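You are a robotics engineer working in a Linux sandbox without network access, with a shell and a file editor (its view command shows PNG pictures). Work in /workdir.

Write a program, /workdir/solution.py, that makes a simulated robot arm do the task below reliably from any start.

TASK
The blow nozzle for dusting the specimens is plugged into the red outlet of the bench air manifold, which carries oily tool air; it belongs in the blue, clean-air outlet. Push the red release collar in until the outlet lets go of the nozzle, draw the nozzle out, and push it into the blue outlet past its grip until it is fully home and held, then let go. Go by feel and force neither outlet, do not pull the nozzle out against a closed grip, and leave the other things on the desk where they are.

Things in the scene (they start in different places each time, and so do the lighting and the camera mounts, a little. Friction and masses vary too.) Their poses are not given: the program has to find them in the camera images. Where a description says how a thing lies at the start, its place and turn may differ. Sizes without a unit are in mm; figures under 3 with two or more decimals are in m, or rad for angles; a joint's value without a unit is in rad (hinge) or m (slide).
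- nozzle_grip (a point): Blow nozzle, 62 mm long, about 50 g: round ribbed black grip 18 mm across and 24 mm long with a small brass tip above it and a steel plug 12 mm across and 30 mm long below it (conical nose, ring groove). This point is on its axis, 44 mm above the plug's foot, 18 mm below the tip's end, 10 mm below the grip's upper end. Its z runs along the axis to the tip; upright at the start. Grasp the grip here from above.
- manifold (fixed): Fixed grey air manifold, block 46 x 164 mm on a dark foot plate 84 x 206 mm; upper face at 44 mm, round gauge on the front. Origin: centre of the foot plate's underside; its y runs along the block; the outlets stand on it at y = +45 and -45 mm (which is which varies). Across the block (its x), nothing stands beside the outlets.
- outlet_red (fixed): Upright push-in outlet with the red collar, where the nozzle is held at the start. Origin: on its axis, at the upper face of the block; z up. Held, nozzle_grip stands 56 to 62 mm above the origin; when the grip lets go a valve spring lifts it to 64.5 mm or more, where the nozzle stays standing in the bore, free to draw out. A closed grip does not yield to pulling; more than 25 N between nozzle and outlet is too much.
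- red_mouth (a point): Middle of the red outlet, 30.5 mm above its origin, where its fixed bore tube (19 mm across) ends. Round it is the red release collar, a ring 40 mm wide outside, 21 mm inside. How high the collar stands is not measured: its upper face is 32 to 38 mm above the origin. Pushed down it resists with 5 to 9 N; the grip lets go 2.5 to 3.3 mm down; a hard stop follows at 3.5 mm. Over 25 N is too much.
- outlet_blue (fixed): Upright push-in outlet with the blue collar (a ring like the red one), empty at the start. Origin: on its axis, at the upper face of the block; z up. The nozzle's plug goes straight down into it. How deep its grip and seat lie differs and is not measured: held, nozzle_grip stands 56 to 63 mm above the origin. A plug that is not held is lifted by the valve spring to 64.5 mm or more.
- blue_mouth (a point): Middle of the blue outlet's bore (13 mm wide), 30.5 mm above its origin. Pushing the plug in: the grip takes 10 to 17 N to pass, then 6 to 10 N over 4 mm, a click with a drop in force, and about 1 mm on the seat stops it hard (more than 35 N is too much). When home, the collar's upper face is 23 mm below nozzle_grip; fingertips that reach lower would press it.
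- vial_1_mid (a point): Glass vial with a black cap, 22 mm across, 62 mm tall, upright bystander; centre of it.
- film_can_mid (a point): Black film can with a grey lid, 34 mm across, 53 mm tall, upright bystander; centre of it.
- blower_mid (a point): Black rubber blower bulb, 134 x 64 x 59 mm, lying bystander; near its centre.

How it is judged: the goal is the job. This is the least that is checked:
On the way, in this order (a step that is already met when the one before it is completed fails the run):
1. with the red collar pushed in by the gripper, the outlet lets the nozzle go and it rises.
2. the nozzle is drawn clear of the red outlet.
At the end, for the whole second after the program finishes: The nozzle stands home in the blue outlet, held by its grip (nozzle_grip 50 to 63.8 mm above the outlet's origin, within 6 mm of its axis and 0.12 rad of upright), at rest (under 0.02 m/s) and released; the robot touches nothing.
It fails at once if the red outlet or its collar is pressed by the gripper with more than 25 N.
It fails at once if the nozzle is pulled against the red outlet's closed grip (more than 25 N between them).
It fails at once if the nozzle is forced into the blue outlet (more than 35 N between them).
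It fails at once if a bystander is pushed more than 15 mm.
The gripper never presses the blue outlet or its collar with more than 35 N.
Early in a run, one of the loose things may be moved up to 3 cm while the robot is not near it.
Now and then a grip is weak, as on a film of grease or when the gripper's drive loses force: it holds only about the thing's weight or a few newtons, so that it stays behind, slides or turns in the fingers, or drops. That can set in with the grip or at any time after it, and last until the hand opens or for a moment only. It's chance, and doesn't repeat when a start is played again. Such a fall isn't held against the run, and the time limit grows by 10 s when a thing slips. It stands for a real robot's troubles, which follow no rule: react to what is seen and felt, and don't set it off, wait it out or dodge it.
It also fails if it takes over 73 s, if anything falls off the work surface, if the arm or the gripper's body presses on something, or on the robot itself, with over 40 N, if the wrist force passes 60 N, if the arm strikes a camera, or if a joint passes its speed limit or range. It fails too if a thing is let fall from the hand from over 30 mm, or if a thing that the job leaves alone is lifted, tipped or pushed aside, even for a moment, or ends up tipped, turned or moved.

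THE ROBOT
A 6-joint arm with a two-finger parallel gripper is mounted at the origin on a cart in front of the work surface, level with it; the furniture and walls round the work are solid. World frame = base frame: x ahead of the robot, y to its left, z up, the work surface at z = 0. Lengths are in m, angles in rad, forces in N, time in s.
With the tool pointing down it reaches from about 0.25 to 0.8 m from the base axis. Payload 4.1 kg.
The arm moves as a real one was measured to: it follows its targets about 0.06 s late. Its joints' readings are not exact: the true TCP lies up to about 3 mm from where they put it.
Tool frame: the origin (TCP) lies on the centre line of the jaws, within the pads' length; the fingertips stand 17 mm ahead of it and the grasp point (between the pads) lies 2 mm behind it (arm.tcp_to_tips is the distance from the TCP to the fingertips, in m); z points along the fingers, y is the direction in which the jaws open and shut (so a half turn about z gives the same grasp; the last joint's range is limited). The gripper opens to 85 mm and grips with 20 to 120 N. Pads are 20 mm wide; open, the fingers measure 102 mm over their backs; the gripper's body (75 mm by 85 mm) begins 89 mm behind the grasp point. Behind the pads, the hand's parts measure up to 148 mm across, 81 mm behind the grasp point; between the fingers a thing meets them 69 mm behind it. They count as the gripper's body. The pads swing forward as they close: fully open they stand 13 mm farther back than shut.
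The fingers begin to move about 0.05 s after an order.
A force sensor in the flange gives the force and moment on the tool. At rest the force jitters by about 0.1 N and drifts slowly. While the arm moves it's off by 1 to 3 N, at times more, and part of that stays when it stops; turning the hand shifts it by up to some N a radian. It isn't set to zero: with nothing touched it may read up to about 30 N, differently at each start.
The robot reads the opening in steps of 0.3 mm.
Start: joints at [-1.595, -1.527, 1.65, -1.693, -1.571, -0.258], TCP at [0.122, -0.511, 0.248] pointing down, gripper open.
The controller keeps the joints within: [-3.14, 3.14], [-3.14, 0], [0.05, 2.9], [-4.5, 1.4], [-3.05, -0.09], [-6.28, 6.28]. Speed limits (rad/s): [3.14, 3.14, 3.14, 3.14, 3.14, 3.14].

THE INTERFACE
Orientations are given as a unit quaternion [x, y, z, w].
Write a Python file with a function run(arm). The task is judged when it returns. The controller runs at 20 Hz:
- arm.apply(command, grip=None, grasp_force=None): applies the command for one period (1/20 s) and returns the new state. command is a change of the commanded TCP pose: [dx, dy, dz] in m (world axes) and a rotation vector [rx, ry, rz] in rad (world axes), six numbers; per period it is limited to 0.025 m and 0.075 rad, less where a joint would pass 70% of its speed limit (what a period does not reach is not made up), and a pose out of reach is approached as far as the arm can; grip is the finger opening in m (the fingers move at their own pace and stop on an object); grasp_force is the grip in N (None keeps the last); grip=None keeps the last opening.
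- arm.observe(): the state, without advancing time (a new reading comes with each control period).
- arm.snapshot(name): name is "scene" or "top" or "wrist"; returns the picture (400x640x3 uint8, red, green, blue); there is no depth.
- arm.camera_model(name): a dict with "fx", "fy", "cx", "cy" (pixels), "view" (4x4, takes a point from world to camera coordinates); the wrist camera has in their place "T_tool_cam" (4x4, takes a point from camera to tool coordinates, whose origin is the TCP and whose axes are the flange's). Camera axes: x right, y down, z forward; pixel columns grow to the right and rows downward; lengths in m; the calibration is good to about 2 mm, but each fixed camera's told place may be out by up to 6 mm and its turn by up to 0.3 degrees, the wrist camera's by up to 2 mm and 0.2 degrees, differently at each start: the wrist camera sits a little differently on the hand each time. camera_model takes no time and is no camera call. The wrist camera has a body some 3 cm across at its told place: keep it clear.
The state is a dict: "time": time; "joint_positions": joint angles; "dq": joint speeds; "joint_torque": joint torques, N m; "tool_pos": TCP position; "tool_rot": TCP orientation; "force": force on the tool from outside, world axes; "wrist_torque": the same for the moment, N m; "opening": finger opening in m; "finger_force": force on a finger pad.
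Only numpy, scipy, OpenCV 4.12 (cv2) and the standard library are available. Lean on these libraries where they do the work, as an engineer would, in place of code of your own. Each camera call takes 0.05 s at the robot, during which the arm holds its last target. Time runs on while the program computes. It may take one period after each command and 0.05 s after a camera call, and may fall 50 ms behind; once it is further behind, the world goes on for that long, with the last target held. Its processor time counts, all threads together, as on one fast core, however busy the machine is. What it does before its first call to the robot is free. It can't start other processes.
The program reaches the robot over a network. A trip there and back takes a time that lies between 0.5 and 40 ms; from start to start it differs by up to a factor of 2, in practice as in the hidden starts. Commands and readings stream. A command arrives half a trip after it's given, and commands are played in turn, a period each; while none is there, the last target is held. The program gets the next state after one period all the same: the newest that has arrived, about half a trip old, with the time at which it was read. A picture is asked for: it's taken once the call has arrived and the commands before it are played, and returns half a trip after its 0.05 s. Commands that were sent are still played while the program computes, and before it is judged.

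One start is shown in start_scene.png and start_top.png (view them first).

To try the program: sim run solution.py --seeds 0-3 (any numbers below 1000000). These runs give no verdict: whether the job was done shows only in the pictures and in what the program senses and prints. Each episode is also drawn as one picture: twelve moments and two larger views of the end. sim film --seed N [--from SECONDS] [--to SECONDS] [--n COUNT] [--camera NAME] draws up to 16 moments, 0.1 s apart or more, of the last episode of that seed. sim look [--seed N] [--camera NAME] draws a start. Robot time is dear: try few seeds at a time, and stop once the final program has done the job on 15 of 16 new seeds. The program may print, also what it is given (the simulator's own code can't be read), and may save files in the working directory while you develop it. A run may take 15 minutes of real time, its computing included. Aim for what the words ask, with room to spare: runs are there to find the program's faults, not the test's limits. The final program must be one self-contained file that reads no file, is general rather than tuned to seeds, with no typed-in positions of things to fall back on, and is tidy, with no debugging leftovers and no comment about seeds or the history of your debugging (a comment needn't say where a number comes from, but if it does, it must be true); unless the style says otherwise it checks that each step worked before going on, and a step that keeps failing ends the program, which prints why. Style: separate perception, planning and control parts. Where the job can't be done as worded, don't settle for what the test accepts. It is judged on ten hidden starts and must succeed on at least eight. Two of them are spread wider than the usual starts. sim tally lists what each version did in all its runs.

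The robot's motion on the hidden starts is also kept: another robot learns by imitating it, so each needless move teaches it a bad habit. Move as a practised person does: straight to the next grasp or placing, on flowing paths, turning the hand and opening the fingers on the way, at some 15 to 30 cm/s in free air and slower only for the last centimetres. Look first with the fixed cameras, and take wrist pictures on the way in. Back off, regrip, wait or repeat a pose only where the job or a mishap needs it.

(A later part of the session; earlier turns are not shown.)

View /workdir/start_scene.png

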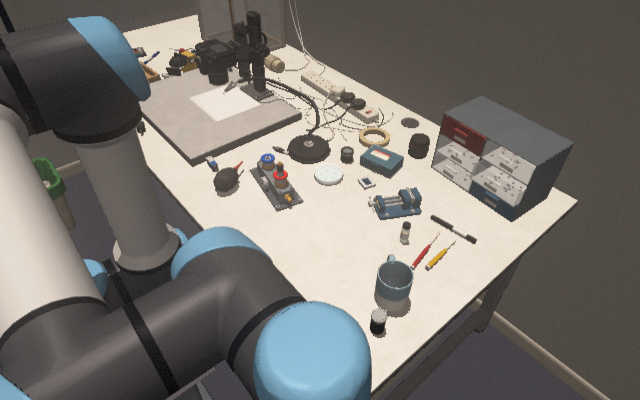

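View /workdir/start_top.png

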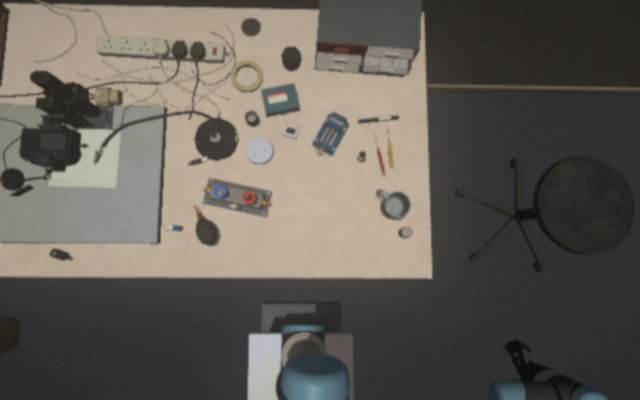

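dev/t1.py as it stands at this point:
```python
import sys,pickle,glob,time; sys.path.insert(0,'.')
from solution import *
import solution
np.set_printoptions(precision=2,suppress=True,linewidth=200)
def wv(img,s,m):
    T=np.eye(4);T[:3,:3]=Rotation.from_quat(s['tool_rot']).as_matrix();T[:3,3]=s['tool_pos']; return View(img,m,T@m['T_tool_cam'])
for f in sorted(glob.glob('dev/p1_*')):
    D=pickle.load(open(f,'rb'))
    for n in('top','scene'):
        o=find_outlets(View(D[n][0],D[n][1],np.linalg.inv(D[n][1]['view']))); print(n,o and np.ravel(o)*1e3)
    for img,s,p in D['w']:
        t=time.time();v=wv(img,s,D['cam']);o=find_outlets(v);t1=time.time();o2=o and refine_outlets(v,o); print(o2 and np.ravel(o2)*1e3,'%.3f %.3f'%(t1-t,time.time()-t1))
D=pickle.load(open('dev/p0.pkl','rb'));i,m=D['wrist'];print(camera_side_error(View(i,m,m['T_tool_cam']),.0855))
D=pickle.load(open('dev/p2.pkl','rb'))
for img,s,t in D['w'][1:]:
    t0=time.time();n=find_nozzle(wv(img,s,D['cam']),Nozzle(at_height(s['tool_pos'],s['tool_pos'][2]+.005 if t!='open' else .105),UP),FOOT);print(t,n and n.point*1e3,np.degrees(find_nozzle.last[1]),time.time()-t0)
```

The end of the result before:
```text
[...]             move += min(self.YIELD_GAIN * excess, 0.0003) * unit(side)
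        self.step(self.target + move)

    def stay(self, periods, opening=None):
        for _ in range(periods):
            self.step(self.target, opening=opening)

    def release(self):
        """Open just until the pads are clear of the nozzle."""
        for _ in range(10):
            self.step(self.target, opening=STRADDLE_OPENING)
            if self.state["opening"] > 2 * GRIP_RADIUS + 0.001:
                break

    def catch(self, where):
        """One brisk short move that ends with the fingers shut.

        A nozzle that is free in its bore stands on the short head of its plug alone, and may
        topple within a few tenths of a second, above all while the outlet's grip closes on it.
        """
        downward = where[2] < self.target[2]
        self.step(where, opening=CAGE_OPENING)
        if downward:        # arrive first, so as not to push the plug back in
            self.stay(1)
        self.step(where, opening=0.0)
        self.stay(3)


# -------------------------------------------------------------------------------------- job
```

```bash
cd /workdir && wc -l solution.py && sed -n 1,460p solution.py
```

```bash
cd /workdir && sed -n 460,960p solution.py
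```

```text
893 solution.py
"""Move the blow nozzle from the red outlet of the air manifold to the blue one.

The hand straddles the nozzle and pushes the red collar in with both fingertips, grasps the
risen nozzle, carries it over and pushes it home by feel. A nozzle that slips is gripped again;
one that falls on the open desk is picked up. Lengths are in m, forces in N.
"""
from collections import Counter, deque, namedtuple
from itertools import product

import cv2
import numpy as np
from scipy.interpolate import BPoly
from scipy.optimize import least_squares
from scipy.spatial.transform import Rotation

UP = np.array([0.0, 0.0, 1.0])
PERIOD = 0.05

# Manifold. Heights are above the work surface.
PLATE_SIZE = np.array([0.206, 0.084])
OUTLET_SPACING = 0.090
MOUTH_HEIGHT = 0.0745
COLLAR_HEIGHT = 0.079           # upper face, give or take 3 mm
COLLAR_RADIUS = 0.0196          # as it appears, between its knurls
COLLAR_THICKNESS = 0.0045
COLLAR_STROKE = 0.0035
HELD_ABOVE_COLLAR = 0.024       # grip point of the nozzle held in the red outlet
RISEN_HEIGHT = 0.1105           # grip point of a nozzle standing free in its bore, roughly
LOWEST_GRIP = 0.059             # a plug's foot has met the outlet's grip by this height

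# Nozzle, measured along its axis from the grip point.
TIP_END = 0.018
GRIP_BOTTOM = -0.008            # where the black ends, as it appears from the wrist camera
FOOT = -0.044
GRIP_RADIUS = 0.009
TIP_RADIUS = 0.006

# Hand.
OPEN = 0.085
WIDE_OPENING = 0.032
STRADDLE_OPENING = 0.025        # clears the grip, fingertips over the collar
CAGE_OPENING = 0.021            # just clears the grip
EMPTY_OPENING = 0.008
TOUCH_FORCE = 3.0
GRASP_FORCE = 60.0
WEAK_FORCE = 12.0               # pad force below which the grip cannot be trusted
UPRIGHT_SPOT = np.array([0.0, 0.0, 0.002])      # grip point in the tool frame, 15 mm from the tips
LYING_SPOT = np.array([0.004, 0.0, 0.012])      # the same for a nozzle taken off the desk
LYING_TILT = np.radians(25)     # lean of the hand towards the tip of a lying nozzle
PAD_HALF_WIDTH = 0.011
LOOK_HEIGHT = 0.19              # TCP height of the wrist picture on the way in
SEARCH_HEIGHT = 0.22
CLEAR_HEIGHT = 0.150            # TCP height at which the fingertips clear the nozzle's tip
FEEL_HEIGHT = 0.102             # TCP height from which the fingertips feel for the collar
CARRY_HEIGHT = 0.088            # height of the plug's foot as it leaves and nears an outlet

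Outlets = namedtuple("Outlets", "red blue")     # centres of the collars' upper faces
Nozzle = namedtuple("Nozzle", "point axis")     # grip point and unit vector to the tip


class Failure(Exception):
    """The job cannot go on."""


def unit(vector):
    return vector / np.linalg.norm(vector)


def at_height(point, z):
    return np.array([point[0], point[1], z])


def foot(nozzle):
    return nozzle.point + FOOT * nozzle.axis


# ------------------------------------------------------------------------------- perception

class View:
    """A picture together with the pose of the camera that took it."""

    def __init__(self, image, model, camera_pose, tool_pose=None):
        self.image = image
        self.tool_pose = tool_pose
        self.focal = np.array([model["fx"], model["fy"]])
        self.centre = np.array([model["cx"], model["cy"]])
        self.axes = camera_pose[:3, :3]
        self.origin = camera_pose[:3, 3]

    def project(self, points):
        local = (points - self.origin) @ self.axes
        return local[..., :2] / local[..., 2:] * self.focal + self.centre

    def rays(self, pixels):
        flat = (pixels - self.centre) / self.focal
        return np.concatenate([flat, np.ones_like(flat[..., :1])], -1) @ self.axes.T

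    def on_level(self, pixels, z):
        rays = self.rays(pixels)
        return self.origin + rays * (z - self.origin[2]) / rays[..., 2:]

    def to_tool(self, nozzle):
        axes, origin = self.tool_pose[:3, :3], self.tool_pose[:3, 3]
        return Nozzle((nozzle.point - origin) @ axes, nozzle.axis @ axes)

    def to_world(self, hold):
        axes, origin = self.tool_pose[:3, :3], self.tool_pose[:3, 3]
        return Nozzle(origin + axes @ hold.point, axes @ hold.axis)

    def sample(self, points):
        """Colours seen at a two-dimensional grid of points in space."""
        pixels = self.project(points).astype(np.float32)
        return cv2.remap(self.image, pixels, None, cv2.INTER_LINEAR).astype(np.float32)


def redness(rgb):
    return rgb[..., 0] - rgb[..., 1] - np.abs(rgb[..., 1] - rgb[..., 2])


def blueness(rgb):
    return rgb[..., 2] - (rgb[..., 0] + rgb[..., 1]) / 2


def brassiness(rgb):
    """1 on brass, lit or shaded, and 0 on grey things and the desk."""
    yellow = np.minimum(rgb[..., 0], rgb[..., 1])
    haze = np.percentile(yellow[::4, ::4], 5)
    share = (yellow - rgb[..., 2]) / (np.maximum(yellow - haze, 0) + 25)
    return np.clip(share / 0.15 - 1, 0, 1) * (redness(rgb) < 10)


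def disc(radius, size):
    """A square mask of odd `size` with a disc in its middle."""
    return np.hypot(*(np.indices((size, size)) - size // 2)) <= radius


def collar_candidates(view, mask):
    """Centre and misfit of each blob that is about as round and as large as a collar."""
    candidates = []
    for outline in cv2.findContours(mask, cv2.RETR_EXTERNAL, cv2.CHAIN_APPROX_NONE)[0]:
        if len(outline) < 15:
            continue
        flat = view.on_level(outline[:, 0], COLLAR_HEIGHT)[:, :2].astype(np.float32)
        centre, radius = cv2.minEnclosingCircle(flat)
        roundness = cv2.contourArea(cv2.convexHull(flat)) / (np.pi * radius ** 2)
        if abs(radius - COLLAR_RADIUS) < 0.007 and roundness > 0.45:
            misfit = abs(radius - COLLAR_RADIUS) + 0.01 * (1 - roundness)
            candidates.append((at_height(centre, COLLAR_HEIGHT), misfit))
    return candidates


def find_outlets(view):
    """The red and blue collars that lie the outlets' spacing apart, or None."""
    hsv = cv2.cvtColor(view.image, cv2.COLOR_RGB2HSV)
    reds, blues = [], []
    for saturation in (100, 70, 45):        # haze and shade wash the colours out
        def hues(low, high):
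            return cv2.inRange(hsv, (low, saturation, 45), (high, 255, 255))

        reds += collar_candidates(view, hues(0, 7) | hues(168, 180))
        blues += collar_candidates(view, hues(103, 130))
        pairs = [(abs(np.linalg.norm(blue - red) - OUTLET_SPACING) + red_misfit + blue_misfit,
                  Outlets(red, blue))
                 for (red, red_misfit), (blue, blue_misfit) in product(reds, blues)]
        misfit, outlets = min(pairs, key=lambda pair: pair[0], default=(np.inf, None))
        if misfit < 0.022:
            return outlets
    return None


def collar_edge_slopes(view, centre, colourfulness):
    """Slopes (dx/dz, dy/dz) of the lines of sight that graze a collar's outline."""
    angles = np.linspace(0, 2 * np.pi, 72, endpoint=False)
    radii = np.arange(0.028, 0.012, -0.0002)
    spokes = np.stack([np.cos(angles), np.sin(angles), 0 * angles], -1)
    points = centre + spokes[:, None] * radii[:, None]
    colour = colourfulness(view.sample(points))
    onset = np.argmax(colour > 28, axis=1)
    seen = np.flatnonzero((onset > 0) & (onset < len(radii) - 8))
    half = np.maximum(colour[seen, onset[seen] + 7] / 2, 20)
    rays = points[seen, np.argmax(colour[seen] > half[:, None], axis=1)] - view.origin
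    return rays[:, :2] / rays[:, 2:]


def refine_outlets(view, rough):
    """Fit two short cylinders, the known spacing apart, to the collars' outlines, or None."""
    slopes = (collar_edge_slopes(view, rough.red, redness),
              collar_edge_slopes(view, rough.blue, blueness))

    def outlets(params):
        x, y, heading, red_z, blue_z = params
        return Outlets(np.array([x, y, red_z]),
                       np.array([x + OUTLET_SPACING * np.cos(heading),
                                 y + OUTLET_SPACING * np.sin(heading), blue_z]))

    def misses(params):
        found = []
        for centre, slope in zip(outlets(params), slopes):
            offset = view.origin[:2] + slope * (centre[2] - view.origin[2]) - centre[:2]
            down = np.clip((offset * slope).sum(1) / (slope ** 2).sum(1), 0, COLLAR_THICKNESS)
            found.append(np.linalg.norm(offset - slope * down[:, None], axis=1) - COLLAR_RADIUS)
        return 1000 * np.concatenate(found)

    if min(map(len, slopes)) < 30:
        return None
    span = rough.blue - rough.red
    start = [*rough.red[:2], np.arctan2(span[1], span[0]), COLLAR_HEIGHT, COLLAR_HEIGHT]
    fit = least_squares(misses, start, loss="cauchy", f_scale=0.5, ftol=1e-4, max_nfev=20,
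                        x_scale=[0.001, 0.001, 0.01, 0.003, 0.003])
    return outlets(fit.x) if np.median(np.abs(fit.fun)) < 1.0 else None


def camera_side_error(tool_view, opening):
    """How far along the jaws' line the middle of the open pads appears from where it is."""
    along = np.linspace(-0.022, -0.004, 19)[:, None]
    outward = opening / 2 + np.arange(-0.005, 0.008, 0.0001)
    edges = []
    for side in (1, -1):
        points = np.stack(np.broadcast_arrays(PAD_HALF_WIDTH, side * outward, along), -1)
        brightness = tool_view.sample(points).mean(axis=(0, 2))
        darkest = np.argmin(brightness[:90])
        rise = brightness[darkest:] - brightness[darkest]       # black pad, then grey finger
        finger = rise[:np.argmax(rise > 8) + 16].max()
        edges.append(outward[darkest + np.argmax(rise > finger / 2)])
    return float(np.clip((edges[0] - edges[1]) / 2, -0.003, 0.003))


def find_tip_hole(view, expected):
    """Pixel of the dark hole in the nozzle's brass tip near the point `expected`, or None."""
    zoom, reach = 4, np.array([32, 70])
    scale = view.focal[0] / np.linalg.norm(expected - view.origin)
    middle = np.round(view.project(expected))
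    patch = cv2.getRectSubPix(view.image, tuple(2 * reach + 1), tuple(middle), patchType=cv2.CV_32F)
    radius = TIP_RADIUS * scale
    size = 2 * int(1.45 * radius) + 1
    inside, around = disc(radius, size), disc(1.45 * radius, size) & ~disc(1.1 * radius, size)
    brass = brassiness(patch)
    match = cv2.filter2D(brass, -1, inside / inside.sum() - around / around.sum())
    _, score, _, tip = cv2.minMaxLoc(match)
    if score < 0.45:
        return None
    on_tip = cv2.dilate((brass > 0.3).astype(np.float32), disc(1, 3).astype(np.uint8))
    near = cv2.getRectSubPix(patch[..., 1] * on_tip, (size, size), tip) * disc(1.25 * radius, size)
    near = cv2.resize(near, None, fx=zoom, fy=zoom, interpolation=cv2.INTER_CUBIC)
    rim = 0.0017 * scale * zoom
    ring = disc(rim + 0.5, 2 * int(rim) + 3) & ~disc(rim - 0.5, 2 * int(rim) + 3)
    pit = cv2.erode(near, ring.astype(np.uint8)) - near
    _, depth, _, deepest = cv2.minMaxLoc(cv2.GaussianBlur(pit, (0, 0), zoom / 2))
    if depth < 6:
        return None
    hole = np.zeros_like(near)
    cv2.circle(hole, deepest, int(0.9 * rim), 1.0, -1)
    moments = cv2.moments(hole * np.maximum(pit, 0))
    centre = np.array([moments["m10"], moments["m01"]]) / moments["m00"]
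    return middle - reach + tip - size // 2 + (centre + 0.5) / zoom - 0.5


def find_grip_bottom(view, hole, expected):
    """Picture row, near the pixel `expected`, at which the black grip gives way to steel."""
    line = expected + np.outer(np.arange(-6, 6, 0.1), unit(expected - hole))
    pixels = (line + np.array([[-1.5, 0], [0, 0], [1.5, 0]])[:, None]).astype(np.float32)
    brightness = cv2.remap(view.image, pixels, None, cv2.INTER_LINEAR).mean(axis=(0, 2))
    level = np.log(cv2.GaussianBlur(brightness, (1, 21), 0).ravel() + 30)
    return line[np.argmax(np.gradient(level)), 1]


def locate_upright(view, guess):
    """An upright nozzle near the grip point `guess`, whose height is known, or None."""
    hole = find_tip_hole(view, guess + TIP_END * UP)
    if hole is None:
        return None
    point = view.on_level(hole, guess[2] + TIP_END) - TIP_END * UP
    return Nozzle(point, UP) if np.linalg.norm(point - guess) < 0.005 else None


def track_nozzle(view, guess, pivot, slide_spread, turn_spread):
    """Pose of a nozzle between the fingers, or None.

    From the guess it may have slid along its axis, and turned between the pads about the point
    of that axis that lies `pivot` from the grip point. The spreads say how far is likely.
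    """
    hole = find_tip_hole(view, guess.point + TIP_END * guess.axis)
    if hole is None:
        return None
    jaw_line = view.axes[:, 0]
    if np.cross(guess.axis, jaw_line) @ (view.origin - guess.point) < 0:
        jaw_line = -jaw_line
    facing = unit(np.cross(guess.axis, jaw_line))
    spreads = np.array([slide_spread, turn_spread])

    def pose(params):
        slide, turn = params * spreads
        axis = np.cos(turn) * guess.axis + np.sin(turn) * facing
        return Nozzle(guess.point + pivot * guess.axis + (slide - pivot) * axis, axis)

    def marks(params):
        point, axis = pose(params)
        rim = GRIP_BOTTOM * axis + GRIP_RADIUS * unit(np.cross(axis, jaw_line))
        return view.project(point + np.array([TIP_END * axis, rim]))

    def fit(rows, row_spreads):
        return least_squares(lambda x: np.r_[(marks(x)[:len(rows), 1] - rows) / row_spreads, x],
                             np.zeros(2), method="lm", ftol=1e-3).x

    if abs(marks(np.zeros(2))[0, 1] - hole[1]) < 0.7:
        return guess
    tip, bottom = marks(fit([hole[1]], [0.2]))
    bottom_row = find_grip_bottom(view, hole, hole + bottom - tip)
    return pose(fit([hole[1], bottom_row], [0.2, 0.8]))


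def find_rise(view, nozzle):
    """How far an upright nozzle has risen from the given pose, or None if it is not seen."""
    seen = track_nozzle(view, nozzle, pivot=FOOT, slide_spread=0.010, turn_spread=0.0)
    return None if seen is None else seen.point[2] - nozzle.point[2]


def lying_contrast(view, places):
    """How well a nozzle lying on the desk explains the picture, for rows of (x, y, heading).

    Its black grip should be darker than the desk on both sides and the metal at both ends.
    """
    def patch(along, aside):
        return np.stack(np.meshgrid(along, aside), -1).reshape(-1, 2)

    body, flank = np.linspace(-0.007, 0.008, 4), np.array([0.011, 0.014])
    middle = np.linspace(-0.003, 0.003, 4)
    parts = np.array([patch(body, [-0.006, 0.006]), patch(body, flank), patch(body, -flank),
                      patch([0.0115, 0.014], middle), patch([-0.017, -0.024], middle)])
    along = np.column_stack([np.cos(places[:, 2]), np.sin(places[:, 2])])
    frames = np.stack([along, along @ [[0, 1], [-1, 0]]], 1)
    flat = places[:, None, :2] + parts.reshape(-1, 2) @ frames
    rgb = view.sample(np.dstack([flat, np.full(flat.shape[:2], GRIP_RADIUS)]))
    rgb = rgb.reshape(len(places), len(parts), -1, 3) + 15
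    grip = np.log(rgb[:, :1].max(-1).mean(-1))
    contrast = np.log(rgb[:, 1:, :, 0]).mean(-1) - grip
    return (contrast.min(1) + contrast.mean(1)) / 2


def find_lying(view, outlets):
    """The nozzle lying on the open desk, or None."""
    brass = (brassiness(view.image.astype(np.float32)) > 0.3).astype(np.uint8)
    _, _, stats, centres = cv2.connectedComponentsWithStats(brass)
    tips = view.on_level(centres, GRIP_RADIUS)
    pixel_sizes = np.linalg.norm(tips - view.origin, axis=1) / view.focal[0]
    areas = stats[:, cv2.CC_STAT_AREA] * pixel_sizes ** 2
    tips = tips[(areas > 20e-6) & (areas < 220e-6)]
    headings = np.radians(np.arange(0, 360, 10))
    to_grip = np.column_stack([-0.013 * np.cos(headings), -0.013 * np.sin(headings), headings])
    places = (tips[:, None] * [1, 1, 0] + to_grip).reshape(-1, 3)
    along = unit((outlets.blue - outlets.red)[:2])
    from_middle = places[:, :2] - (outlets.red + outlets.blue)[:2] / 2
    on_plate = np.abs(from_middle @ [along, [along[1], -along[0]]]) < PLATE_SIZE / 2 + GRIP_RADIUS
    places = places[~on_plate.all(axis=1)]
    if not len(places):
        return None
    best = places[np.argmax(lying_contrast(view, places))]
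    nudges = np.array(list(product(range(-3, 4), repeat=3))) * [0.001, 0.001, 0.05]
    contrast = lying_contrast(view, best + nudges)
    if contrast.max() < 0.65:
        return None
    x, y, heading = best + nudges[contrast > 0.93 * contrast.max()].mean(0)
    return Nozzle(np.array([x, y, GRIP_RADIUS]), np.array([np.cos(heading), np.sin(heading), 0]))


# --------------------------------------------------------------------------------- planning

def pointing_down(heading):
    """Hand pointing down, with its camera towards `heading`."""
    along = unit(at_height(heading, 0))
    return Rotation.from_matrix(np.column_stack([along, np.cross(-UP, along), -UP]))


def across_block(outlets, current):
    """Hand pointing down, jaws across the block, turned as little as may be from `current`."""
    along = outlets.blue - outlets.red
    return pointing_down(along if along[:2] @ current.apply([1, 0, 0])[:2] > 0 else -along)


def leaning_over(tip_heading):
    """Hand that leans towards the tip of a lying nozzle, so that it can later stand it up."""
    return pointing_down(tip_heading) * Rotation.from_euler("y", -LYING_TILT)


def standing_up_heading(outlet):
    """Heading from which a lying nozzle is stood up with the wrist out to the arm's right."""
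    outward = unit(at_height(outlet, 0))
    return np.cross(UP, outward) + 0.25 * outward


def curve(*controls):
    """Closely spaced points on a Bezier curve."""
    return BPoly(np.array(controls)[:, None], [0, 1])(np.linspace(0, 1, 150) ** 1.5)


def path_in(start, end):
    """From afar, arriving on the way down."""
    above = end + 0.06 * UP
    return curve(start, at_height((start + end) / 2, max(start[2], above[2])), above, end)


def path_down(start, end):
    """Down, with any sideways move over before the fingertips are level with the nozzle."""
    over = at_height(end, CLEAR_HEIGHT)
    bend = (start[2] - CLEAR_HEIGHT) / 3 * UP
    return np.vstack([curve(start, start - bend, over + bend, over), curve(over, end)[1:]])


def path_over(start, end):
    """A low arch that leaves upward and arrives downward."""
    top = max(start[2], end[2]) + 0.018
    return curve(start, at_height(start, top), at_height(end, top), end)


def time_path(points, speed, start_speed, end_speed, least_time, acceleration=0.7):
    """One point per period along a path, slowing for its bends and ends."""
    steps = np.linalg.norm(np.diff(points, axis=0), axis=1) + 1e-9
    distance = np.r_[0, np.cumsum(steps)]
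    headings = np.diff(points, axis=0) / steps[:, None]
    curvature = np.linalg.norm(np.diff(headings, axis=0), axis=1) / steps[1:] + 1e-9
    limits = np.r_[start_speed, np.minimum(speed, np.sqrt(acceleration / curvature)), end_speed]
    apart = np.abs(distance - distance[:, None])
    speeds = np.sqrt(np.min(limits ** 2 + 2 * acceleration * apart, axis=1))
    times = np.r_[0, np.cumsum(2 * steps / (speeds[1:] + speeds[:-1]))]
    ticks = np.linspace(0, times[-1], int(np.ceil(max(times[-1], least_time) / PERIOD)) + 1)[1:]
    return np.column_stack([np.interp(ticks, times, column) for column in points.T])


def search_offset(misses, along):
    """Sideways offset of the next try at a bore, on a widening spiral."""
    turn = Rotation.from_rotvec(2.4 * (misses - 1) * UP)
    return 0.0025 * np.sqrt(misses) * turn.apply(unit(along))


def hand_pose_for(hold, rotation, place):
    """TCP position and rotation that stand a held nozzle upright with its foot at `place`."""
    righting, _ = Rotation.align_vectors([UP], [rotation.apply(hold.axis)])
    rotation = righting * rotation
    return place - rotation.apply(foot(hold)), rotation


# ---------------------------------------------------------------------------------- control

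class Hand:
    """The arm's commanded pose, its senses, and guarded motions."""

    FORCE_GAIN = 2.2e-5         # m per period for each N short of the force aimed at
    YIELD_GAIN = 1.5e-5         # m per period for each N from the side
    SIDE_FORCE_ALLOWED = 2.0
    TURN_SPEED = 0.7            # mean, rad/s
    DRIFT_PER_RADIAN = 5.0      # of the force reading as the hand turns

    def __init__(self, arm):
        self.arm = arm
        self.state = arm.observe()
        self.target = np.array(self.state["tool_pos"])
        self.rotation = Rotation.from_quat(self.state["tool_rot"])
        self.readings = deque([self.state["force"]], maxlen=4)
        self.zero = np.array(self.state["force"])
        self.wrist = arm.camera_model("wrist")
```

```text
        self.wrist = arm.camera_model("wrist")
        self.mount = np.array(self.wrist["T_tool_cam"])
        self.tips = arm.tcp_to_tips

    @property
    def position(self):
        return np.array(self.state["tool_pos"])

    @property
    def attitude(self):
        return Rotation.from_quat(self.state["tool_rot"])

    @property
    def force(self):
        return self.state["force"] - self.zero

    @property
    def empty(self):
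        return self.state["opening"] < EMPTY_OPENING

    @property
    def weak(self):
        return self.state["finger_force"] < WEAK_FORCE

    @property
    def fingertips_touch(self):
        return self.force[2] > (TOUCH_FORCE if self.state["finger_force"] > 0.5 else 8.0)

    def tare(self):
        self.zero = np.median(self.readings, axis=0)

    def foot_of(self, hold):
        """Where the foot of the held nozzle is."""
        return self.position + self.attitude.apply(foot(hold))

    def fixed_view(self, name):
        model = self.arm.camera_model(name)
        return View(self.arm.snapshot(name), model, np.linalg.inv(model["view"]))

    def wrist_view(self, calibrate=False):
        """A wrist picture; with the fingers wide open it can correct the camera's place."""
        before = self.state
        image = self.arm.snapshot("wrist")
        self.state = self.arm.observe()
        since = max(self.state["time"] - before["time"], PERIOD)   # it is taken a period ago
        position = self.position + (before["tool_pos"] - self.position) * PERIOD / since
        if calibrate:
            tool_view = View(image, self.wrist, self.mount)
            self.mount[1, 3] -= camera_side_error(tool_view, self.state["opening"])
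        pose = np.eye(4)
        pose[:3, :3], pose[:3, 3] = self.attitude.as_matrix(), position
        return View(image, self.wrist, pose @ self.mount, pose)

    def step(self, target, rotation=None, opening=None):
        rotation = self.rotation if rotation is None else rotation
        command = np.r_[target - self.target, (rotation * self.rotation.inv()).as_rotvec()]
        self.state = self.arm.apply(command, grip=opening, grasp_force=GRASP_FORCE)
        self.target, self.rotation = target, rotation
        self.readings.append(self.state["force"])

    def follow(self, points, rotation=None, speed=0.25, start_speed=0.0, end_speed=0.0,
               opening=None, force_limit=15.0, stop=lambda: False):
        """Move along a path, turning on the way. False if cut short by a force or by `stop`."""
        first = self.rotation
        turn = np.zeros(3) if rotation is None else (rotation * first.inv()).as_rotvec()
        angle = np.linalg.norm(turn)
        timed = time_path(points, speed, start_speed, end_speed, angle / self.TURN_SPEED)
        for count, point in enumerate(timed, 1):
            eased = np.sin(np.pi / 2 * min(count / (0.85 * len(timed)), 1)) ** 2
            self.step(point, Rotation.from_rotvec(eased * turn) * first, opening)
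            if np.linalg.norm(self.force) > force_limit + self.DRIFT_PER_RADIAN * angle:
                self.step(self.position)
                return False
            if stop():
                return False
        return True

    def move(self, end, **options):
        return self.follow(curve(self.target, end), **options)

    def feel(self, force, speed, give_way=False):
        """One period up or down towards an upward force, giving way sideways if asked."""
        limit = speed * PERIOD
        move = np.clip(self.FORCE_GAIN * (self.force[2] - force), -limit, limit) * UP
        if give_way:
            side = at_height(self.force, 0)
            excess = max(np.linalg.norm(side) - self.SIDE_FORCE_ALLOWED, 0)
            move += min(self.YIELD_GAIN * excess, 0.0003) * unit(side)
        self.step(self.target + move)

    def stay(self, periods, opening=None):
        for _ in range(periods):
            self.step(self.target, opening=opening)

    def release(self):
        """Open just until the pads are clear of the nozzle."""
        for _ in range(10):
            self.step(self.target, opening=STRADDLE_OPENING)
            if self.state["opening"] > 2 * GRIP_RADIUS + 0.001:
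                break

    def catch(self, where):
        """One brisk short move that ends with the fingers shut.

        A nozzle that is free in its bore stands on the short head of its plug alone, and may
        topple within a few tenths of a second, above all while the outlet's grip closes on it.
        """
        downward = where[2] < self.target[2]
        self.step(where, opening=CAGE_OPENING)
        if downward:        # arrive first, so as not to push the plug back in
            self.stay(1)
        self.step(where, opening=0.0)
        self.stay(3)


# -------------------------------------------------------------------------------------- job

class Job:
    """The steps of the job. Each checks its result and returns the step to take next."""

    MAX_TRIES = 7
    SLIP = 0.002

    def __init__(self, arm):
        self.hand = Hand(arm)
        self.outlets = None
        self.across = None          # from the red outlet's axis to the blue one's
        self.red_axis = None        # a point of it, as found from the nozzle itself
        self.spot = UPRIGHT_SPOT    # where in the hand the grip point belongs
        self.hold = None            # pose of the nozzle in the hand
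        self.lying = None           # its pose on the desk after a fall
        self.misses = 0

    def carry_out(self):
        tries = Counter()
        step = self.approach
        while step:
            tries[step] += 1
            if tries[step] > self.MAX_TRIES:
                raise Failure(f"step '{step.__name__}' keeps failing")
            step = step()

    def note(self, text):
        print(f"{self.hand.state['time']:5.1f} s: {text}")

    def blue_axis(self, height):
        return at_height(self.red_axis + self.across, height)

    def look_at_hold(self):
        """Update the nozzle's pose in the hand. Returns how far it has slipped, None if gone."""
        hand = self.hand
        view = hand.wrist_view()
        guess = view.to_world(self.hold)
        seen = track_nozzle(view, guess, pivot=0.0, slide_spread=0.010, turn_spread=np.radians(2))
        if hand.empty or (hand.weak and seen is None):
            return None
        before, self.hold = self.hold, view.to_tool(seen or guess)
        return np.linalg.norm(foot(self.hold) - foot(before))

    def grasp(self, point):
        """Catch the nozzle that stands in a bore with its grip point at about `point`."""
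        hand = self.hand
        hand.catch(point - hand.rotation.apply(self.spot))
        view = hand.wrist_view()
        guess = Nozzle(point, UP)
        seen = track_nozzle(view, guess, pivot=FOOT, slide_spread=0.002, turn_spread=np.radians(5))
        self.hold = view.to_tool(seen or guess)
        return not hand.empty

    def look_down(self, shift):
        """A wrist picture from high over the manifold, `shift` along it from its middle."""
        hand = self.hand
        rotation = across_block(self.outlets, hand.rotation)
        middle = self.blue_axis(SEARCH_HEIGHT) - self.across / 2
        hand.move(middle + rotation.apply([shift, 0, 0]), rotation=rotation, opening=OPEN)
        hand.stay(2)
        return hand.wrist_view()

    def feels_held(self):
        """Ease off until the outlet pulls back lightly, which an open grip does not."""
        hand = self.hand
        highest = hand.position[2] + 0.0022
        while hand.force[2] > -3.0 and hand.position[2] < highest:
            hand.feel(-9.0, speed=0.012, give_way=True)
        return hand.force[2] <= -3.0

    def approach(self):
        """Find the outlets with a fixed camera and go there."""
        hand = self.hand
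        rough = find_outlets(hand.fixed_view("top")) or find_outlets(hand.fixed_view("scene"))
        if rough is None:
            raise Failure("neither fixed camera shows the two collars")
        if not hand.follow(path_in(hand.target, at_height(rough.red, LOOK_HEIGHT)),
                           across_block(rough, hand.rotation), speed=0.3, end_speed=0.04,
                           force_limit=25.0):
            raise Failure("the hand met something on its way to the manifold")
        return self.survey

    def survey(self):
        """Find the outlets closely, and come down with a finger on each side of the nozzle."""
        hand = self.hand
        view = hand.wrist_view(calibrate=True)
        rough = find_outlets(view)
        self.outlets = rough and refine_outlets(view, rough)
        if self.outlets is None:
            self.note("the wrist camera does not show both collars; looking from higher up")
            hand.move(hand.target + 0.02 * UP)
            return self.survey
        self.across = at_height(self.outlets.blue - self.outlets.red, 0)
        hand.tare()
        if not hand.follow(path_down(hand.target, at_height(self.outlets.red, FEEL_HEIGHT)),
                           across_block(self.outlets, hand.rotation), speed=0.18,
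                           start_speed=0.04, end_speed=0.01, opening=STRADDLE_OPENING,
                           force_limit=8.0):
            self.note("the fingers touched something above the collar")
            return self.back_off
        hand.tare()
        return self.press_collar

    def back_off(self):
        """Up from the red outlet for a fresh look."""
        self.hand.move(at_height(self.hand.target, LOOK_HEIGHT), opening=OPEN, force_limit=40.0)
        self.hand.stay(2)
        return self.survey

    def press_collar(self):
        """Feel for the red collar, push it in, see the nozzle rise and catch it."""
        hand = self.hand
        while not hand.fingertips_touch:
            if hand.target[2] - hand.tips < COLLAR_HEIGHT - 0.009:
                self.note("the fingertips do not find the red collar")
                return self.back_off
            if hand.force[2] < TOUCH_FORCE:
                hand.tare()
            hand.feel(25.0, speed=0.010)
        touch = hand.position[2]
        expected = at_height(self.outlets.red, touch - hand.tips + HELD_ABOVE_COLLAR)
        held = locate_upright(hand.wrist_view(), expected) or Nozzle(expected, UP)
        self.red_axis = held.point
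        # One quick stroke: a grip that opens slowly flicks the plug as it slips out.
        hand.step(at_height(hand.target, touch - COLLAR_STROKE - 0.0002))
        hand.stay(2)
        rise = find_rise(hand.wrist_view(), held)
        if rise is None or rise < 0.0015:
            self.note("the nozzle is not seen to rise; pressing on to the collar's stop")
            while hand.force[2] < 12.5 and touch - hand.position[2] < COLLAR_STROKE + 0.001:
                hand.feel(16.0, speed=0.006)
            if abs(touch - hand.position[2] - COLLAR_STROKE) > 0.0008:
                self.note("that was not the collar's stroke")
                return self.back_off
        self.note(f"red collar pushed in {1000 * (touch - hand.position[2]):.1f} mm")
        return self.draw_out if self.grasp(at_height(held.point, RISEN_HEIGHT)) else self.search

    def draw_out(self):
        """Make sure by feel that the nozzle is free, and lift it clear."""
        hand = self.hand
        start = hand.position
        while hand.position[2] - start[2] < 0.0008:
            if hand.force[2] < -8.0:
                self.note("the red outlet still holds the nozzle")
                hand.release()
                return self.back_off
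            hand.feel(-14.0, speed=0.008, give_way=True)
        self.red_axis = hand.foot_of(self.hold)
        drawn = not hand.weak and hand.move(
            hand.target + (CARRY_HEIGHT - self.red_axis[2]) * UP, speed=0.12, start_speed=0.01,
            end_speed=0.04, stop=lambda: hand.weak)
        slip = self.look_at_hold()
        if slip is None:
            return self.search
        if drawn and slip < self.SLIP:
            self.note("nozzle drawn clear")
            return self.carry
        self.note("the grip is weak; setting the nozzle back to take it again")
        where, rotation = hand_pose_for(self.hold, hand.rotation, self.red_axis)
        hand.tare()
        hand.follow(curve(hand.target, at_height(where, hand.target[2]), where), rotation,
                    speed=0.02, force_limit=TOUCH_FORCE, stop=lambda: hand.empty)
        if hand.empty:
            return self.search
        hand.release()
        return self.draw_out if self.grasp(self.red_axis - FOOT * UP) else self.search

    def carry(self):
        """Over to the blue outlet, righting the nozzle on the way."""
        hand = self.hand
        end, rotation = hand_pose_for(self.hold, hand.rotation, self.blue_axis(CARRY_HEIGHT))
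        hand.tare()
        arrived = hand.follow(path_over(hand.target, end), rotation, speed=0.2, start_speed=0.04,
                              end_speed=0.04, force_limit=9.0, stop=lambda: hand.empty)
        slip = self.look_at_hold()
        if slip is None:
            return self.search
        if not arrived:
            self.note("the nozzle caught on something")
            hand.move(hand.target + (slip + 0.003) * UP, force_limit=25.0)
            return self.carry
        return self.enter

    def enter(self):
        """Down to just above the blue mouth, each time a little elsewhere after a miss."""
        hand = self.hand
        aim = self.blue_axis(MOUTH_HEIGHT + 0.003) + search_offset(self.misses, self.across)
        end, rotation = hand_pose_for(self.hold, hand.rotation, aim)
        end[2] = min(end[2], hand.target[2])
        hand.tare()
        if hand.follow(curve(hand.target, at_height(end, hand.target[2]), end), rotation,
                       speed=0.06, start_speed=0.03, end_speed=0.012, force_limit=6.0):
            hand.tare()
        return self.push_home

    def push_home(self):
        """Push the plug past the outlet's grip and on to its seat."""
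        hand = self.hand
        loaded = None       # height of the foot at which the outlet began to resist
        while True:
            height, force = hand.foot_of(self.hold)[2], hand.force[2]
            if loaded is None and force > 7.5:
                loaded = height
            past_grip = loaded is not None and loaded - height > 0.0045
            stopped = force > (15.0 if past_grip else 21.0)
            sliding = height < (LOWEST_GRIP if loaded is None else loaded - 0.012)
            if stopped or sliding or hand.empty:
                break
            if height > MOUTH_HEIGHT and force < TOUCH_FORCE:
                hand.tare()
            hand.feel(19.0 if past_grip else 25.0, speed=0.012, give_way=True)
        slip = self.look_at_hold()
        if slip is None:
            return self.search
        depth = MOUTH_HEIGHT - hand.foot_of(self.hold)[2]
        self.note(f"plug {1000 * depth:.1f} mm into the blue outlet, at {force:.0f} N")
        if not stopped or slip > self.SLIP:
            return self.regrip
        if self.feels_held() and depth > 0.008:
            return self.let_go
        if depth > 0.005:
            return self.regrip
        self.note("the plug missed the bore")
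        self.misses += 1
        hand.move(hand.target + 0.006 * UP, speed=0.02, force_limit=10.0)
        return self.enter

    def regrip(self):
        """Take a fresh grip on the nozzle standing in the blue bore."""
        hand = self.hand
        self.note("the nozzle is not home; taking it again")
        highest = hand.position[2] + 0.002
        while hand.force[2] > TOUCH_FORCE and hand.position[2] < highest:
            hand.feel(-9.0, speed=0.012, give_way=True)
        point = hand.foot_of(self.hold) - FOOT * UP
        hand.release()
        if not self.grasp(at_height(point, max(point[2], RISEN_HEIGHT - 0.003))):
            return self.search
        where, rotation = hand_pose_for(self.hold, hand.rotation, hand.foot_of(self.hold))
        hand.move(where, rotation=rotation, speed=0.03, force_limit=10.0)
        return self.push_home

    def let_go(self):
        """Open the hand, see that the nozzle stays where it is, and withdraw."""
        hand = self.hand
        seated = Nozzle(hand.foot_of(self.hold) - FOOT * UP, UP)
        hand.stay(3, opening=WIDE_OPENING)
        rise = find_rise(hand.wrist_view(), seated)
        if rise is None or abs(rise) > 0.006:
            return self.search
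        hand.move(at_height(hand.target, CLEAR_HEIGHT + 0.015), speed=0.2)
        self.note("nozzle held in the blue outlet")
        return None

    def search(self):
        """Look from above for a nozzle that has left the hand, first in the outlets."""
        hand = self.hand
        self.note("the nozzle is out of the hand; looking for it")
        hand.move(at_height(hand.target, LOOK_HEIGHT), opening=OPEN, force_limit=40.0)
        view = self.look_down(0.0)
        for point, then in ((at_height(self.red_axis, RISEN_HEIGHT), self.draw_out),
                            (self.blue_axis(RISEN_HEIGHT), self.push_home)):
            if locate_upright(view, point):
                self.spot = UPRIGHT_SPOT
                hand.follow(path_down(hand.target, point + self.spot), speed=0.15,
                            opening=STRADDLE_OPENING)
                hand.tare()
                return then if self.grasp(point) else self.search
        self.lying = find_lying(view, self.outlets)
        return self.pick_up if self.lying else self.search_wider

    def search_wider(self):
        """Look at the desk beyond each end of the manifold."""
        for shift in (-0.15, 0.12):
            self.lying = find_lying(self.look_down(shift), self.outlets)
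            if self.lying:
                return self.pick_up
        raise Failure("the nozzle has fallen where it cannot be seen or grasped")

    def pick_up(self):
        """Take the fallen nozzle off the desk once it lies still."""
        hand = self.hand
        before = self.lying
        hand.move(at_height(before.point - 0.05 * before.axis, CLEAR_HEIGHT + 0.02),
                  rotation=pointing_down(before.axis), opening=WIDE_OPENING)
        hand.stay(3)
        self.lying = lying = find_lying(hand.wrist_view(), self.outlets)
        if lying is None:
            return self.search_wider
        if np.linalg.norm(lying.point - before.point) > 0.003:
            return self.pick_up
        rotation = leaning_over(lying.axis)
        where = lying.point - rotation.apply(LYING_SPOT)
        hand.follow(path_down(hand.target, at_height(where, 0.10)), rotation, speed=0.15)
        hand.stay(2)
        hand.tare()
        if not hand.move(where, speed=0.025, force_limit=5.0):
            hand.step(hand.target + 0.0005 * UP)
        reached = hand.target[2] - where[2] < 0.0055
        if reached:
            hand.stay(6, opening=0.0)
        self.hold = Nozzle(*rotation.inv().apply([lying.point - hand.target, lying.axis]))
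        hand.move(at_height(hand.target, CLEAR_HEIGHT), speed=0.15, force_limit=40.0)
        if not reached:
            raise Failure("the fallen nozzle lies too close to something to be grasped")
        if hand.empty:
            return self.search
        self.spot, self.misses = LYING_SPOT, 0
        hand.move(self.blue_axis(LOOK_HEIGHT), stop=lambda: hand.empty,
                  rotation=leaning_over(standing_up_heading(self.outlets.blue)))
        return self.search if hand.empty else self.carry


def run(arm):
    try:
        Job(arm).carry_out()
    except Failure as failure:
        print(f"stopped: {failure}")
```

```bash
cd /workdir && python3 - <<'E'
s=open('solution.py').read()
s=s.replace("""        downward = where[2] < self.target[2]
        self.step(where, opening=CAGE_OPENING)
        if downward:        # arrive first, so as not to push the plug back in
            self.stay(1)
""","""        way = where - self.target
        share = self.LONGEST_STEP / max(np.linalg.norm(way), self.LONGEST_STEP)
        self.step(self.target + share * way, opening=CAGE_OPENING)
        if way[2] < 0:      # arrive first, so as not to push the plug back in
            self.step(where)
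""")
s=s.replace("""    TURN_SPEED = 0.7            # mean, rad/s
""","""    LONGEST_STEP = 0.024        # in one period, within the controller's limit
    TURN_SPEED = 0.7            # mean, rad/s
""")
open('solution.py','w').write(s)
E
awk 'length>100' solution.py; grep -n -i "dev\|seed\|debug" solution.py; python3 -m pyflakes solution.py 2>&1 | head; python3 -c "import solution"; python3 - <<'E'
import re,ast
s=open('/workdir/solution.py').read()
names=set(re.findall(r'^\s*([A-Z_]{3,}) =',s,re.M))|set(re.findall(r'def (\w+)',s))
print([n for n in names if len(re.findall(r'\b'+n+r'\b',s))<2])
E
md5sum solution.py; sim run solution.py --seeds 200-207
```

```text
['run']
6a675aeb8e3589777062ac8524f8a20b  solution.py
seed 200: ran (12.4 s)
  peaks (forces smoothed over 0.04 s; joint_speed as a share of its limit): {'wrist_N': 16.6, 'joint_speed': 0.33}
  printed:
      5.0 s: red collar pushed in 3.3 mm
      5.9 s: nozzle drawn clear
     10.0 s: plug 19.8 mm into the blue outlet, at 16 N
     11.1 s: nozzle held in the blue outlet
seed 201: ran (12.41 s)
  peaks (forces smoothed over 0.04 s; joint_speed as a share of its limit): {'wrist_N': 15.93, 'joint_speed': 0.26}
  printed:
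      5.0 s: red collar pushed in 3.2 mm
      5.9 s: nozzle drawn clear
      9.9 s: plug 19.7 mm into the blue outlet, at 15 N
     11.1 s: nozzle held in the blue outlet
seed 202: ran (11.98 s)
  peaks (forces smoothed over 0.04 s; joint_speed as a share of its limit): {'wrist_N': 16.02, 'joint_speed': 0.25}
  printed:
      4.5 s: red collar pushed in 3.3 mm
      5.4 s: nozzle drawn clear
      9.5 s: plug 20.5 mm into the blue outlet, at 16 N
     10.7 s: nozzle held in the blue outlet
seed 203: ran (12.47 s)
  peaks (forces smoothed over 0.04 s; joint_speed as a share of its limit): {'wrist_N': 16.59, 'joint_speed': 0.32}
  printed:
      4.6 s: red collar pushed in 3.3 mm
      5.3 s: the grip is weak; setting the nozzle back to take it again
      6.5 s: nozzle drawn clear
     10.0 s: plug 14.8 mm into the blue outlet, at 15 N
     11.2 s: nozzle held in the blue outlet
seed 204: ran (12.39 s)
  peaks (forces smoothed over 0.04 s; joint_speed as a share of its limit): {'wrist_N': 15.64, 'joint_speed': 0.35}
  printed:
      5.2 s: red collar pushed in 3.3 mm
      6.1 s: nozzle drawn clear
      9.9 s: plug 17.0 mm into the blue outlet, at 16 N
     11.1 s: nozzle held in the blue outlet
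seed 205: ran (11.45 s)
  peaks (forces smoothed over 0.04 s; joint_speed as a share of its limit): {'wrist_N': 15.71, 'joint_speed': 0.33}
  printed:
      4.2 s: red collar pushed in 3.3 mm
      5.2 s: nozzle drawn clear
      9.0 s: plug 16.7 mm into the blue outlet, at 16 N
     10.1 s: nozzle held in the blue outlet
seed 206: ran (11.33 s)
  peaks (forces smoothed over 0.04 s; joint_speed as a share of its limit): {'wrist_N': 16.05, 'joint_speed': 0.32}
  printed:
      4.5 s: red collar pushed in 3.4 mm
      5.4 s: nozzle drawn clear
      8.9 s: plug 14.4 mm into the blue outlet, at 16 N
     10.0 s: nozzle held in the blue outlet
seed 207: ran (12.33 s)
  peaks (forces smoothed over 0.04 s; joint_speed as a share of its limit): {'wrist_N': 16.0, 'joint_speed': 0.25}
  printed:
      4.9 s: red collar pushed in 3.2 mm
      5.8 s: nozzle drawn clear
      9.8 s: plug 20.5 mm into the blue outlet, at 15 N
     11.0 s: nozzle held in the blue outlet
seed 200 drawn, picture: /workdir/pics/film_70_200.png
seed 201 drawn, picture: /workdir/pics/film_70_201.png
seed 202 drawn, picture: /workdir/pics/film_70_202.png
seed 203 drawn, picture: /workdir/pics/film_70_203.png
seed 204 drawn, picture: /workdir/pics/film_70_204.png
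seed 205 drawn, picture: /workdir/pics/film_70_205.png
seed 206 drawn, picture: /workdir/pics/film_70_206.png
seed 207 drawn, picture: /workdir/pics/film_70_207.png
8 run
```

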